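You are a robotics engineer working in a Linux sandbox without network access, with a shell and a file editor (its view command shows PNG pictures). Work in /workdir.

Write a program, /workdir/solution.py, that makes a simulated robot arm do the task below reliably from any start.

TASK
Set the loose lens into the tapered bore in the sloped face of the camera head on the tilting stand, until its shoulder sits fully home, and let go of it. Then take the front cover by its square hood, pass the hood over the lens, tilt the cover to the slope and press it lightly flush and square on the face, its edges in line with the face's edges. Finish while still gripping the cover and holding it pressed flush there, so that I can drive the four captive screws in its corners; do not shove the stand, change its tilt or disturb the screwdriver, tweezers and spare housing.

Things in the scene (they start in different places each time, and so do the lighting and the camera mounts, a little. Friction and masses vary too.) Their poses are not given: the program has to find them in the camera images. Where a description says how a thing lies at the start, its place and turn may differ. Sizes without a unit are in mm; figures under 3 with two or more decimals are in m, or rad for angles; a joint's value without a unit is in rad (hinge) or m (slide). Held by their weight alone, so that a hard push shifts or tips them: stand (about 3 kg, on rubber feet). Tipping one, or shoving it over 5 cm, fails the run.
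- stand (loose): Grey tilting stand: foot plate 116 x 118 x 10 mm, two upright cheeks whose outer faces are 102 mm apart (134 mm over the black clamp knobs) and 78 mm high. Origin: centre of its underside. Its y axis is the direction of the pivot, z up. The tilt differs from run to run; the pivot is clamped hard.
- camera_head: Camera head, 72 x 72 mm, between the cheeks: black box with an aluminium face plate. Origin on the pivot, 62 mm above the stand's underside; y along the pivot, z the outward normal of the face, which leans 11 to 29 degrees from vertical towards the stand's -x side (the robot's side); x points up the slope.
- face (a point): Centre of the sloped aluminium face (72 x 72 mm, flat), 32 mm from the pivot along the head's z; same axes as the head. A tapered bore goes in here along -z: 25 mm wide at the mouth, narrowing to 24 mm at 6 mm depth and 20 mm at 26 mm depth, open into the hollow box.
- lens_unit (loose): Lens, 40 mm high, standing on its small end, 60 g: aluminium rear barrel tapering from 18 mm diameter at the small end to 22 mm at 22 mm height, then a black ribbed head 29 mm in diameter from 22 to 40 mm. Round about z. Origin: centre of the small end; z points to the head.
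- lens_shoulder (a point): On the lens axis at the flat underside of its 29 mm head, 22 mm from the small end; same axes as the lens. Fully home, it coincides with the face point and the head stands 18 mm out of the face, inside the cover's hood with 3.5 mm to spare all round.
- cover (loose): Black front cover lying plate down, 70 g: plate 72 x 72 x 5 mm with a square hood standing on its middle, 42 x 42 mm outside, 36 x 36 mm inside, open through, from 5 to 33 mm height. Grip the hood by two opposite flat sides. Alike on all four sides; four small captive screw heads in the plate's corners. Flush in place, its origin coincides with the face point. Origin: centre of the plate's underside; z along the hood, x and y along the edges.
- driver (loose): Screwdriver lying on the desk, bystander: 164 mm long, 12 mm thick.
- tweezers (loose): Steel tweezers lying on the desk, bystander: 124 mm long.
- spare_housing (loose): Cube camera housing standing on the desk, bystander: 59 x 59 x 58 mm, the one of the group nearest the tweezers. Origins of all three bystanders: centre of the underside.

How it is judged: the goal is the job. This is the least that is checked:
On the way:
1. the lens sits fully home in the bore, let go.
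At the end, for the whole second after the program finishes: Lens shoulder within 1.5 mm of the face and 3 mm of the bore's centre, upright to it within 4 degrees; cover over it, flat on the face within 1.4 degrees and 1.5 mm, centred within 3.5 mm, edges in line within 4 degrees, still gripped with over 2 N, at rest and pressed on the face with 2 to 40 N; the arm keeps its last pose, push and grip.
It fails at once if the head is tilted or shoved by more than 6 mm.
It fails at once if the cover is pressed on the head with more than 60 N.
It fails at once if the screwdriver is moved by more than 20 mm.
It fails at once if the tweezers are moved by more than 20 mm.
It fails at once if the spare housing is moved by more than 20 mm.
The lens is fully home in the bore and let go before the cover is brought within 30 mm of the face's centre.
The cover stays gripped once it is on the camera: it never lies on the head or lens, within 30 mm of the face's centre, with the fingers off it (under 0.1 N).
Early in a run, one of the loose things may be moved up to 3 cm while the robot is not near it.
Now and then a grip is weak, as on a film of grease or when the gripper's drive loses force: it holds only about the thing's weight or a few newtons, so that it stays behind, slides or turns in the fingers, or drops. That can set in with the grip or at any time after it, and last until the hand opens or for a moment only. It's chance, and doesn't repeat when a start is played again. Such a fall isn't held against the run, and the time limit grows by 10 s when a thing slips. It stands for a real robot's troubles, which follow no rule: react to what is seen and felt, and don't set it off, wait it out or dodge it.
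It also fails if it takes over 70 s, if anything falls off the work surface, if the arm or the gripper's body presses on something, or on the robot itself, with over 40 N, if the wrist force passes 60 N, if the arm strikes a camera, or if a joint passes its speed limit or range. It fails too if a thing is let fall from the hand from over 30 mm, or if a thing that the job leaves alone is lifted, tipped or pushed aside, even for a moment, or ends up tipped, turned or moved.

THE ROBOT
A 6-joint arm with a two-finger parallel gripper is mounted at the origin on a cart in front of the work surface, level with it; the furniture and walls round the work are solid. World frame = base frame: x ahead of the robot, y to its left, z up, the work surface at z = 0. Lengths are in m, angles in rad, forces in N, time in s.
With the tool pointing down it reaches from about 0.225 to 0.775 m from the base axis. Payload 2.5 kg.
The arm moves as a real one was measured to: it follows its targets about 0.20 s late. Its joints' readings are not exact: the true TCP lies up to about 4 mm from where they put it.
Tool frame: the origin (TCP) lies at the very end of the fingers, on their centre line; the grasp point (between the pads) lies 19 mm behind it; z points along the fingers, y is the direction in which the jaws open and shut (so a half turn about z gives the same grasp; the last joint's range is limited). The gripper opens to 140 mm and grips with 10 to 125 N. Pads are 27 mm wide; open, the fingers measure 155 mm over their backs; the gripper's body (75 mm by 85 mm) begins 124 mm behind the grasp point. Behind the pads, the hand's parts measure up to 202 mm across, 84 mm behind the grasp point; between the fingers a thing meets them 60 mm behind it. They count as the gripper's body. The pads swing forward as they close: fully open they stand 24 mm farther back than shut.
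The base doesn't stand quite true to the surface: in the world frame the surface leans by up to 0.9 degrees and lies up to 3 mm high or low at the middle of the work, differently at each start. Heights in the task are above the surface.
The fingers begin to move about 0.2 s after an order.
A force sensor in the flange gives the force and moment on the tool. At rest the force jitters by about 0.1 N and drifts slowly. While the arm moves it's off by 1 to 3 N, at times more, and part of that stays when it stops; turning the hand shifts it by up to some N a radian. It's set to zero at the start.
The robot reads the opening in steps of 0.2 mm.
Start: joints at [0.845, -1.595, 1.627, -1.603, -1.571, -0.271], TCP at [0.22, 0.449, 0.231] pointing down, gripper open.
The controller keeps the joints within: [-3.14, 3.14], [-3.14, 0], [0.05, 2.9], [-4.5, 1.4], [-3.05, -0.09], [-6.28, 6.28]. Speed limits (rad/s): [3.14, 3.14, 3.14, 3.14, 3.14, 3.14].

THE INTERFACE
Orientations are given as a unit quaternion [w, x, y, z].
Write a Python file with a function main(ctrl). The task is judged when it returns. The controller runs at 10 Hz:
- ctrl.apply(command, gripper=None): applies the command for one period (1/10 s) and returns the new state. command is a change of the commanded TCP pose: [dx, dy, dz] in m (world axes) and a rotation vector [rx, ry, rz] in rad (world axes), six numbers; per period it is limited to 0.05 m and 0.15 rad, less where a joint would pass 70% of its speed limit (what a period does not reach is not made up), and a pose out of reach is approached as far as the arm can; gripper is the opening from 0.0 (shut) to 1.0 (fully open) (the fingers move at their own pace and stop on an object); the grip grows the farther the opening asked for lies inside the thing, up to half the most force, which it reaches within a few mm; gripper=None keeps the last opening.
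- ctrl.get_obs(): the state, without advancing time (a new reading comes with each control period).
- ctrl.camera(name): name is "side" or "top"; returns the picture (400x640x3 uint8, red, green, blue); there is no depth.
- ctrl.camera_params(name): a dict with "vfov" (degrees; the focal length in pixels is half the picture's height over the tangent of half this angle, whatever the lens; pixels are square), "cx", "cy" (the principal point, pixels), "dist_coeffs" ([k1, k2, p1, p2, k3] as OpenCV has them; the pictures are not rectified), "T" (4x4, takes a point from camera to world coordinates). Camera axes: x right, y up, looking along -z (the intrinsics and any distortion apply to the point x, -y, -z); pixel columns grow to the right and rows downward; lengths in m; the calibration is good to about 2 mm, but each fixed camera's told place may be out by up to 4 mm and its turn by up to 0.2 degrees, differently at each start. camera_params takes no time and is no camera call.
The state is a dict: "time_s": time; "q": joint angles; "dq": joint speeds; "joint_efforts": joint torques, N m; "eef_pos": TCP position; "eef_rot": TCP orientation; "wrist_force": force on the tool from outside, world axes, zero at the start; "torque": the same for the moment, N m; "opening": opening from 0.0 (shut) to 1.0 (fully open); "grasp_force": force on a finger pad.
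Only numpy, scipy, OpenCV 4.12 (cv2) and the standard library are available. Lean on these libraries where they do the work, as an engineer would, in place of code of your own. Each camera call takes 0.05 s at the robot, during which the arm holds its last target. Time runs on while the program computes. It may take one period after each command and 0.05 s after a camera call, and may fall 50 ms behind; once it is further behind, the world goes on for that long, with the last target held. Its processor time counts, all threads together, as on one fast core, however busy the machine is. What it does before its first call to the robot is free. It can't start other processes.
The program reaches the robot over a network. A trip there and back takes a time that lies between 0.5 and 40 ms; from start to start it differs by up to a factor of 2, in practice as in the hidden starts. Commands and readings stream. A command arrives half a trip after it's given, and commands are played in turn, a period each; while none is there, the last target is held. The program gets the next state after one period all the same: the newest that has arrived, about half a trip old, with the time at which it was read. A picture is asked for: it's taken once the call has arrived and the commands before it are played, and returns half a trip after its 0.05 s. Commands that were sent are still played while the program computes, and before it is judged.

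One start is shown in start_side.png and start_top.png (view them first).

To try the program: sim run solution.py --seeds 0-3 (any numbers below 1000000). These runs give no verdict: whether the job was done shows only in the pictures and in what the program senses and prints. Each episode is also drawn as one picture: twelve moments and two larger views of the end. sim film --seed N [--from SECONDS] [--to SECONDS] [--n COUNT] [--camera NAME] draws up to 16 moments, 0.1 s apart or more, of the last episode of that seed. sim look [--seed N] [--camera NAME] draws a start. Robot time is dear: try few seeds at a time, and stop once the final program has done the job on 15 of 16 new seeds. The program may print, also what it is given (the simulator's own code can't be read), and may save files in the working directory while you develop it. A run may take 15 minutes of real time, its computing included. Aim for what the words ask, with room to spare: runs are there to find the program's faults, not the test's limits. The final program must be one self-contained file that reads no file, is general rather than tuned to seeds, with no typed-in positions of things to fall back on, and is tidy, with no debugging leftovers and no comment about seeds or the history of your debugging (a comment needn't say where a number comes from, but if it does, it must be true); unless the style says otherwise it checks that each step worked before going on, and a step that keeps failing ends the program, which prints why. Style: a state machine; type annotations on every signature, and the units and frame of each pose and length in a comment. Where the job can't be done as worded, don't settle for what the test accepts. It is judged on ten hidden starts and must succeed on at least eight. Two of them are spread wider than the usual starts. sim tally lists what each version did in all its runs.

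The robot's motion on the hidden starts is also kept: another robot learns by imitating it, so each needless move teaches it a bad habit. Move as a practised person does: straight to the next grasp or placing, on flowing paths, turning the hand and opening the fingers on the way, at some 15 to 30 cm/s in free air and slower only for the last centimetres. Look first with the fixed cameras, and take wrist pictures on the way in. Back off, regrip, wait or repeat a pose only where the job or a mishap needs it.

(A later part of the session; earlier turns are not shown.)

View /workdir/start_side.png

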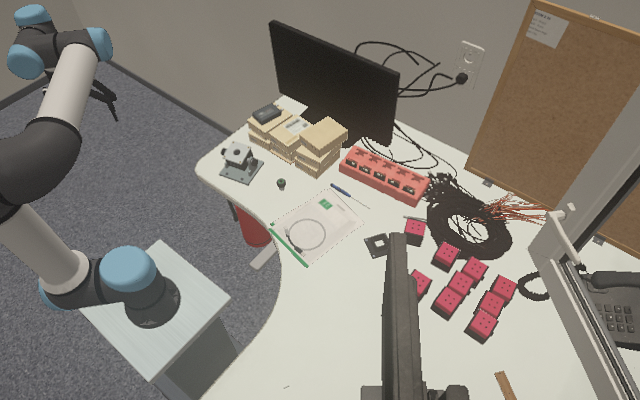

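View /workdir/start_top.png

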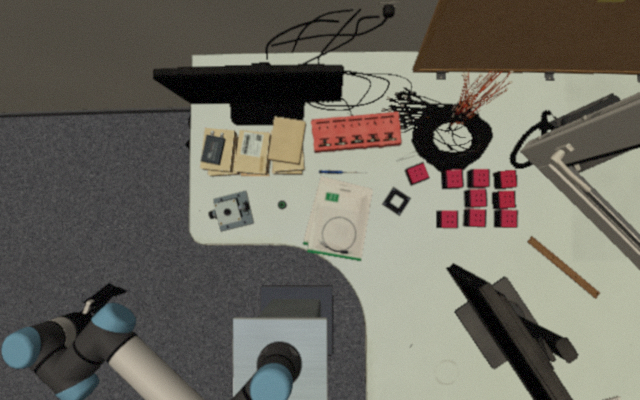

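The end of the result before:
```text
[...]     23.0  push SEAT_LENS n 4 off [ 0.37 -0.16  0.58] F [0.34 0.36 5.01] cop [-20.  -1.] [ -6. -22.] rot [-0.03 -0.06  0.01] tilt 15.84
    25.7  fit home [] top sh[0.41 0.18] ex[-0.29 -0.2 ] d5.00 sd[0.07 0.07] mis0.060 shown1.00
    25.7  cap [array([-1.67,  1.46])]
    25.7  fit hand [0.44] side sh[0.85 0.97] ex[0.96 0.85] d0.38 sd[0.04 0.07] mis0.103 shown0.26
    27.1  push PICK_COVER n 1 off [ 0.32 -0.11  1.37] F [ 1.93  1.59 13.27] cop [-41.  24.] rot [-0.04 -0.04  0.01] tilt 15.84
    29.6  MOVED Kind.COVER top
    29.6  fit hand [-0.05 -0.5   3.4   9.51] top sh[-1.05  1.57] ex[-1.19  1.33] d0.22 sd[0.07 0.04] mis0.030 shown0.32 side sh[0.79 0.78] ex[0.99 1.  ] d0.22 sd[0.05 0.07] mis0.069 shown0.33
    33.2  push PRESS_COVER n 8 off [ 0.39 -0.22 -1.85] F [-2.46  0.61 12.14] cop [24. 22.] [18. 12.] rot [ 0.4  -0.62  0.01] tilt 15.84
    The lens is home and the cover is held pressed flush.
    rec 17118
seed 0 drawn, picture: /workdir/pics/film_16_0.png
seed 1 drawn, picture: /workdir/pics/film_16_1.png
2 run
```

```bash
cd /workdir; cat > lg.py <<'E'
import pickle,sys,numpy as np,cv2
np.set_printoptions(suppress=True,precision=2,linewidth=200)
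if sys.argv[1]=='im':
    ims=[cv2.resize(i[...,::-1],None,fx=4,fy=4,interpolation=cv2.INTER_NEAREST) for n in sys.argv[2:] for i in pickle.load(open(f'data/r{n}.pkl','rb'))['ims'][:10]]
    w=4;ims+=[ims[0]*0]*(-len(ims)%w); cv2.imwrite('pics/fit.png',np.vstack([np.hstack(ims[i:i+w]) for i in range(0,len(ims),w)])); sys.exit()
d=pickle.load(open(f'data/r{sys.argv[1]}.pkl','rb')); a,b=map(float,sys.argv[2:4])
if len(sys.argv)<5:
  for l in d['log']:
    if a<=l['time_s']<=b: print('%.2f'%l['time_s'],l['st'],l['eef_pos']*1000,(l['cp']-l['eef_pos'])*1000,l['wrist_force'],l['torque'],round(l['opening']*140,1),round(l['grasp_force'],1))
for t in d['txt']:
    if a<=float(t.split()[0])<=b: print(t[:250])
E
python3 lg.py 25268 14.3 16.6; python3 lg.py 17118 5.3 6.5;python3 lg.py 17118 15.7 17; python3 lg.py 17118 26.8 28.3; python3 lg.py 17118 32 40 t; python3 lg.py im 25268 17118
python3 - <<'E'
import pickle,numpy as np
np.set_printoptions(suppress=True,precision=3)
d=pickle.load(open('data/r17118.pkl','rb'));p,R,z,hp,hR=d['push']
for l in [l for l in d['log'] if l['st']=='after'][4::5]: print((l['wrist_force']-z[:3])@R,(l['torque']-z[3:])@R)
E
```

View /workdir/pics/fit.png

View /workdir/pics/film_16_1.png

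```text
14.43 PICK_COVER [ 486.55 -397.15   45.9 ] [ 0.06 -0.12 -2.38] [-1.21 -0.1   0.01] [-0.02  0.04 -0.  ] 55.9 0.0
14.53 PICK_COVER [ 486.6  -397.23   45.07] [ 0.1  -0.19 -6.21] [-1.    0.27  0.84] [-0.02  0.04  0.01] 55.9 0.0
14.63 PICK_COVER [ 486.69 -397.34   42.62] [  0.14  -0.33 -10.75] [-1.23 -0.1   0.32] [-0.02  0.02  0.  ] 55.9 0.0
14.73 PICK_COVER [ 486.79 -397.53   38.03] [  0.22  -0.46 -15.48] [-1.26  0.13  0.71] [-0.    0.04 -0.  ] 55.9 0.0
14.83 PICK_COVER [ 486.93 -397.75   31.3 ] [  0.22  -0.47 -15.74] [-1.65  0.15  0.14] [-0.01  0.03  0.01] 55.9 0.0
14.93 PICK_COVER [ 487.03 -397.99   23.79] [  0.21  -0.4  -12.89] [-1.16  0.19 -0.14] [-0.01  0.02 -0.  ] 55.9 0.0
15.03 PICK_COVER [ 487.12 -398.15   17.33] [ 0.17 -0.31 -8.76] [-1.26 -0.06  0.06] [-0.02  0.02  0.  ] 55.9 0.0
15.13 PICK_COVER [ 487.17 -398.26   12.7 ] [ 0.12 -0.2  -4.13] [-1.77  0.39  0.  ] [-0.01  0.04  0.01] 55.9 0.0
15.23 PICK_COVER [ 487.22 -398.34   10.18] [ 0.07 -0.12 -2.61] [-0.98 -0.11  0.09] [-0.01  0.03  0.  ] 55.9 0.0
15.33 PICK_COVER [ 487.27 -398.4     8.85] [ 0.02 -0.06 -2.18] [-1.17  0.28  0.1 ] [-0.02  0.03 -0.  ] 55.9 0.0
15.43 PICK_COVER [ 487.27 -398.44    7.78] [ 0.02 -0.02 -1.71] [-1.24  0.16  0.1 ] [-0.01  0.04  0.01] 55.9 0.0
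15.53 PICK_COVER [ 487.25 -398.47    6.93] [ 0.03  0.01 -1.46] [-1.38  0.03  0.07] [-0.02  0.04  0.  ] 55.9 0.0
15.63 PICK_COVER [ 487.28 -398.44    6.21] [ 0.01 -0.02 -1.34] [-1.06  0.34  1.55] [ 0.02 -0.    0.  ] 55.9 1.0
15.73 PICK_COVER [ 487.49 -398.64    6.  ] [-0.2   0.18 -1.73] [-2.43  1.8   8.41] [0.46 0.31 0.02] 55.9 4.1
15.83 PICK_COVER [ 487.68 -398.9     5.93] [-0.2   0.25  1.84] [-3.05  2.24 11.77] [0.58 0.38 0.02] 55.9 5.8
15.93 PICK_COVER [ 487.55 -398.73    6.29] [-0.06  0.09  1.48] [-0.95  0.57  0.07] [-0.01  0.04  0.01] 55.9 0.0
16.03 PICK_COVER [ 487.76 -398.95    7.5 ] [-0.27  0.31  0.27] [-1.54  3.67 26.13] [1.44 0.87 0.09] 40.6 41.0
16.13 PICK_COVER [ 487.69 -398.84    7.91] [-0.17  0.45  3.55] [-0.94 -0.13  0.62] [-0.12 -0.13 -0.  ] 39.8 64.4
16.23 BACK_AWAY [ 487.41 -398.43    8.81] [0.11 0.04 2.65] [-1.15  0.35 -1.08] [-0.    0.03  0.01] 39.8 64.2
16.33 BACK_AWAY [ 487.51 -398.39   10.34] [ 0.01 -0.01  1.12] [-1.43  0.19 -0.72] [-0.    0.04  0.01] 39.8 64.2
16.43 BACK_AWAY [ 487.54 -398.38   11.04] [-0.02 -0.02  0.41] [-1.53 -0.18  0.16] [-0.02  0.02  0.01] 54.7 0.0
16.53 BACK_AWAY [ 487.52 -398.37   11.37] [ 0.   -0.03  3.01] [-1.42  0.25 -0.18] [-0.02  0.02  0.  ] 55.9 0.0
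14.3  fit home [] top sh[0.36 1.32] ex[-0.02  0.59] d5.00 sd[0.05 0.05] mis0.068 shown1.00
14.3  fit home [] side sh[-2.49  1.48] ex[-1.95  0.86] d5.00 sd[0.04 0.04] mis0.081 shown1.00
14.3  home True
14.3  cap [array([-0.55, -1.11])]
14.3  fit hand [0.24] side sh[-1.97  1.3 ] ex[-1.38  1.  ] d0.58 sd[0.03 0.04] mis0.099 shown0.39
15.7   bear [ 0.79 -0.16  1.21] [2.03 1.65 7.67] [5. 1.] [-0.03 -0.04  0.01]
15.7  push PICK_COVER n 1 off [ 0.2  -0.18  1.43] F [2.03 1.65 7.67] cop [5. 1.] rot [-0.03 -0.04  0.01] tilt 24.5
16.1 BACK_AWAY
5.38 PICK_LENS [ 456.07 -466.32   50.33] [ -0.21  -0.03 -10.23] [1.71 2.06 0.52] [-0.   -0.01 -0.02] 53.9 0.0
5.48 PICK_LENS [ 455.99 -466.34   45.68] [ -0.24  -0.09 -12.43] [1.76 2.5  0.19] [-0.   -0.01 -0.02] 53.9 0.0
5.58 PICK_LENS [ 455.91 -466.42   39.8 ] [ -0.24  -0.07 -11.12] [1.8  2.27 0.16] [-0.   -0.02 -0.01] 53.9 0.0
5.68 PICK_LENS [ 455.75 -466.44   34.17] [-0.12 -0.07 -7.77] [ 1.85  2.32 -0.25] [-0.02 -0.02 -0.02] 53.9 0.0
5.78 PICK_LENS [ 455.68 -466.43   29.98] [-0.05 -0.09 -3.59] [ 2.04  2.1  -0.34] [-0.   -0.02 -0.02] 53.9 0.0
5.88 PICK_LENS [ 455.63 -466.44   27.78] [ 0.   -0.08 -1.39] [ 1.67  2.24 -0.18] [-0.01 -0.02 -0.02] 53.9 0.0
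5.98 PICK_LENS [ 455.62 -466.47   26.87] [ 0.01 -0.05 -0.48] [0.44 2.32 1.17] [ 0.11  0.36 -0.04] 35.8 0.6
6.08 PICK_LENS [ 455.65 -466.49   26.58] [-0.02 -0.03 -0.18] [1.88 2.16 0.31] [ 0.01 -0.04 -0.02] 15.3 0.0
6.18 PICK_LENS [ 455.62 -466.5    26.45] [ 0.01 -0.02 -0.06] [1.65 2.18 0.21] [-0.01 -0.02 -0.01] 14.9 0.0
6.28 BACK_AWAY [ 455.65 -466.52   26.46] [-0.02  0.01 -0.06] [ 1.58  2.31 -0.08] [-0.01 -0.02 -0.01] 14.9 0.0
6.38 BACK_AWAY [ 455.62 -466.51   26.34] [ 0.01 -0.01  0.05] [1.48 2.36 0.04] [-0.   -0.02 -0.02] 14.9 0.0
6.48 BACK_AWAY [ 455.64 -466.51   26.37] [-0.01 -0.01  0.02] [1.69 2.34 0.18] [-0.01 -0.01 -0.02] 33.2 0.0
6.2 BACK_AWAY
15.78 PICK_LENS [ 453.2  -491.6    39.82] [  0.03   0.01 -11.12] [ 2.51  3.83 -0.66] [-0.01 -0.03 -0.04] 53.9 0.0
15.88 PICK_LENS [ 453.19 -491.6    34.19] [ 0.05 -0.   -7.78] [ 2.17  3.42 -0.13] [ 0.   -0.03 -0.03] 53.9 0.0
15.97 PICK_LENS [ 453.23 -491.55   30.05] [ 0.01 -0.04 -3.64] [ 2.33  3.43 -0.08] [-0.01 -0.02 -0.04] 53.9 0.0
16.07 PICK_LENS [ 453.18 -491.52   27.75] [ 0.06 -0.08 -1.35] [ 2.23  3.39 -0.11] [ 0.01 -0.02 -0.04] 53.9 0.0
16.18 PICK_LENS [ 453.23 -491.59   26.93] [ 0.02 -0.01 -0.52] [2.24 3.44 0.16] [ 0.01 -0.02 -0.03] 35.8 0.0
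16.27 PICK_LENS [ 453.36 -491.95   27.11] [-0.12  0.35 -0.71] [1.79 3.82 6.18] [ 0.04  0.24 -0.03] 24.5 61.6
16.38 PICK_LENS [ 453.38 -492.02   27.13] [-0.13  0.42 -0.72] [1.53 4.01 7.03] [ 0.13  0.29 -0.05] 24.5 61.6
16.54 CARRY_LENS [ 453.39 -492.     27.13] [-0.15  0.4   1.15] [1.48 3.89 5.86] [ 0.09  0.24 -0.04] 24.5 61.6
16.64 CARRY_LENS [ 453.25 -491.64   27.37] [-0.01  0.05  4.66] [ 2.59  3.74 -0.79] [ 0.01 -0.01 -0.03] 24.5 61.1
16.74 CARRY_LENS [ 453.19 -491.52   29.37] [ 0.05 -0.08 13.25] [ 2.51  3.99 -1.04] [-0.   -0.02 -0.04] 24.5 61.1
16.84 CARRY_LENS [ 453.16 -491.42   35.02] [ 0.15  0.99 24.01] [ 2.78  3.81 -2.07] [-0.   -0.03 -0.04] 24.5 61.1
16.94 CARRY_LENS [ 453.23 -490.91   45.65] [ 0.5   8.42 28.84] [ 2.64  3.17 -0.6 ] [-0.09 -0.02 -0.04] 24.5 61.1
16.4 CARRY_LENS
26.82 PICK_COVER [506.32  -5.26   6.4 ] [ 0.03  0.02 -1.61] [1.33 0.97 0.28] [ 0.   -0.02 -0.01] 55.9 0.0
26.92 PICK_COVER [506.32  -5.28   5.55] [ 0.03  0.03 -1.36] [1.27 1.29 0.31] [-0.01 -0.03 -0.01] 55.9 0.0
27.02 PICK_COVER [506.35  -5.26   4.88] [ 0.    0.01 -1.28] [1.3  1.4  0.16] [ 0.01 -0.03 -0.  ] 55.9 0.0
27.12 PICK_COVER [506.67  -5.36   4.66] [-0.32  0.11 -1.67] [-0.94  1.91 13.62] [ 0.28  1.22 -0.02] 55.9 6.6
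27.22 PICK_COVER [506.98  -5.44   4.62] [-0.31  0.09  1.82] [-1.66  1.82 18.08] [ 0.37  1.65 -0.03] 56.1 9.0
27.32 PICK_COVER [506.7   -5.38   4.92] [-0.03  0.03  1.51] [ 1.29  1.12 -0.09] [-0.01  0.   -0.01] 55.9 0.0
27.42 PICK_COVER [507.3   -5.53   6.34] [-0.62  0.18  0.1 ] [-3.35  2.43 16.45] [ 0.39  1.77 -0.02] 39.8 63.9
27.52 PICK_COVER [507.06  -5.48   6.54] [-0.39  0.12 -0.1 ] [1.99 1.   2.97] [-0.03 -0.13 -0.01] 39.8 61.5
27.62 CARRY_COVER [506.82  -5.39   6.59] [-0.15  0.03  3.6 ] [ 1.56  1.26 -0.66] [-0.01 -0.03 -0.  ] 39.8 61.5
27.72 CARRY_COVER [506.52  -5.32   7.97] [ 0.16 -0.04 12.37] [ 1.33  1.54 -1.6 ] [ 0.   -0.03 -0.01] 39.8 61.5
27.82 CARRY_COVER [506.49  -5.29  13.26] [ 0.17  0.04 23.6 ] [ 1.17  1.24 -1.55] [-0.01 -0.03 -0.01] 39.8 61.5
27.92 CARRY_COVER [506.55  -5.23  23.83] [-0.17  2.32 35.54] [ 0.98  1.14 -1.96] [-0.02  0.   -0.01] 39.8 61.5
28.02 CARRY_COVER [506.68  -4.34  40.2 ] [-0.84  6.02 43.91] [ 1.71  1.56 -1.36] [-0.05  0.02 -0.01] 39.8 61.5
28.12 CARRY_COVER [506.7   -1.76  61.09] [-1.66 10.26 47.37] [ 2.06  1.71 -0.7 ] [-0.07  0.07 -0.01] 39.8 61.5
28.22 CARRY_COVER [506.39   2.9   84.15] [-2.56 15.81 46.46] [ 1.66  2.23 -0.18] [-0.1   0.12 -0.01] 39.8 61.5
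27.1   bear [ 0.62 -0.21  1.24] [ 1.93  1.59 13.27] [-41.  24.] [-0.04 -0.04  0.01]
27.1  push PICK_COVER n 1 off [ 0.32 -0.11  1.37] F [ 1.93  1.59 13.27] cop [-41.  24.] rot [-0.04 -0.04  0.01] tilt 15.84
27.5 CARRY_COVER
32.3   bear [ 0.31 -0.1  -1.33] [-2.05  0.19  8.88] [23. 24.] [-0.02 -0.05  0.01]
32.4   bear [ 0.41 -0.15 -1.29] [-1.68  0.3   8.2 ] [24. 22.] [-0.02 -0.07  0.01]
32.7   bear [ 0.31 -0.16 -1.42] [-0.66 -0.19  6.82] [33. 21.] [ 0.13 -0.22  0.01]
32.8   bear [ 0.36 -0.19 -1.44] [-1.21  0.09  7.94] [28. 16.] [ 0.15 -0.26  0.  ]
32.9   bear [ 0.35 -0.19 -1.54] [-1.92 -0.2   9.33] [24. 24.] [ 0.19 -0.32  0.01]
33.0   bear [ 0.35 -0.22 -1.69] [-2.29  0.22 10.42] [17. 17.] [ 0.25 -0.42  0.01]
33.1   bear [ 0.4  -0.22 -1.77] [-2.3   0.15 11.37] [18. 19.] [ 0.32 -0.53  0.01]
33.2   bear [ 0.39 -0.22 -1.85] [-2.46  0.61 12.14] [18. 12.] [ 0.4  -0.62  0.01]
33.2  push PRESS_COVER n 8 off [ 0.39 -0.22 -1.85] F [-2.46  0.61 12.14] cop [24. 22.] [18. 12.] rot [ 0.4  -0.62  0.01] tilt 15.84
35.7 things ('stand', array([510.14, 151.01,  -0.  ]), array([21.32, 16.7 , -0.12,  0.87])) ('lens', array([ 452.3 , -489.02,    0.  ]), array([], dtype=float64)) ('cover', array([501.12,  -1.94,   0.  ]), array([79.76]))
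[-3.678  1.246 16.205] [0.398 1.182 0.003]
[ 1.066  0.609 11.223] [ 0.252 -0.394 -0.007]
[-0.797 -0.491 13.012] [-0.06   0.254  0.02 ]
[-1.488  2.501 14.655] [ 0.833  0.458 -0.04 ]
[-1.542  1.606 13.883] [ 0.468  0.369 -0.008]
```

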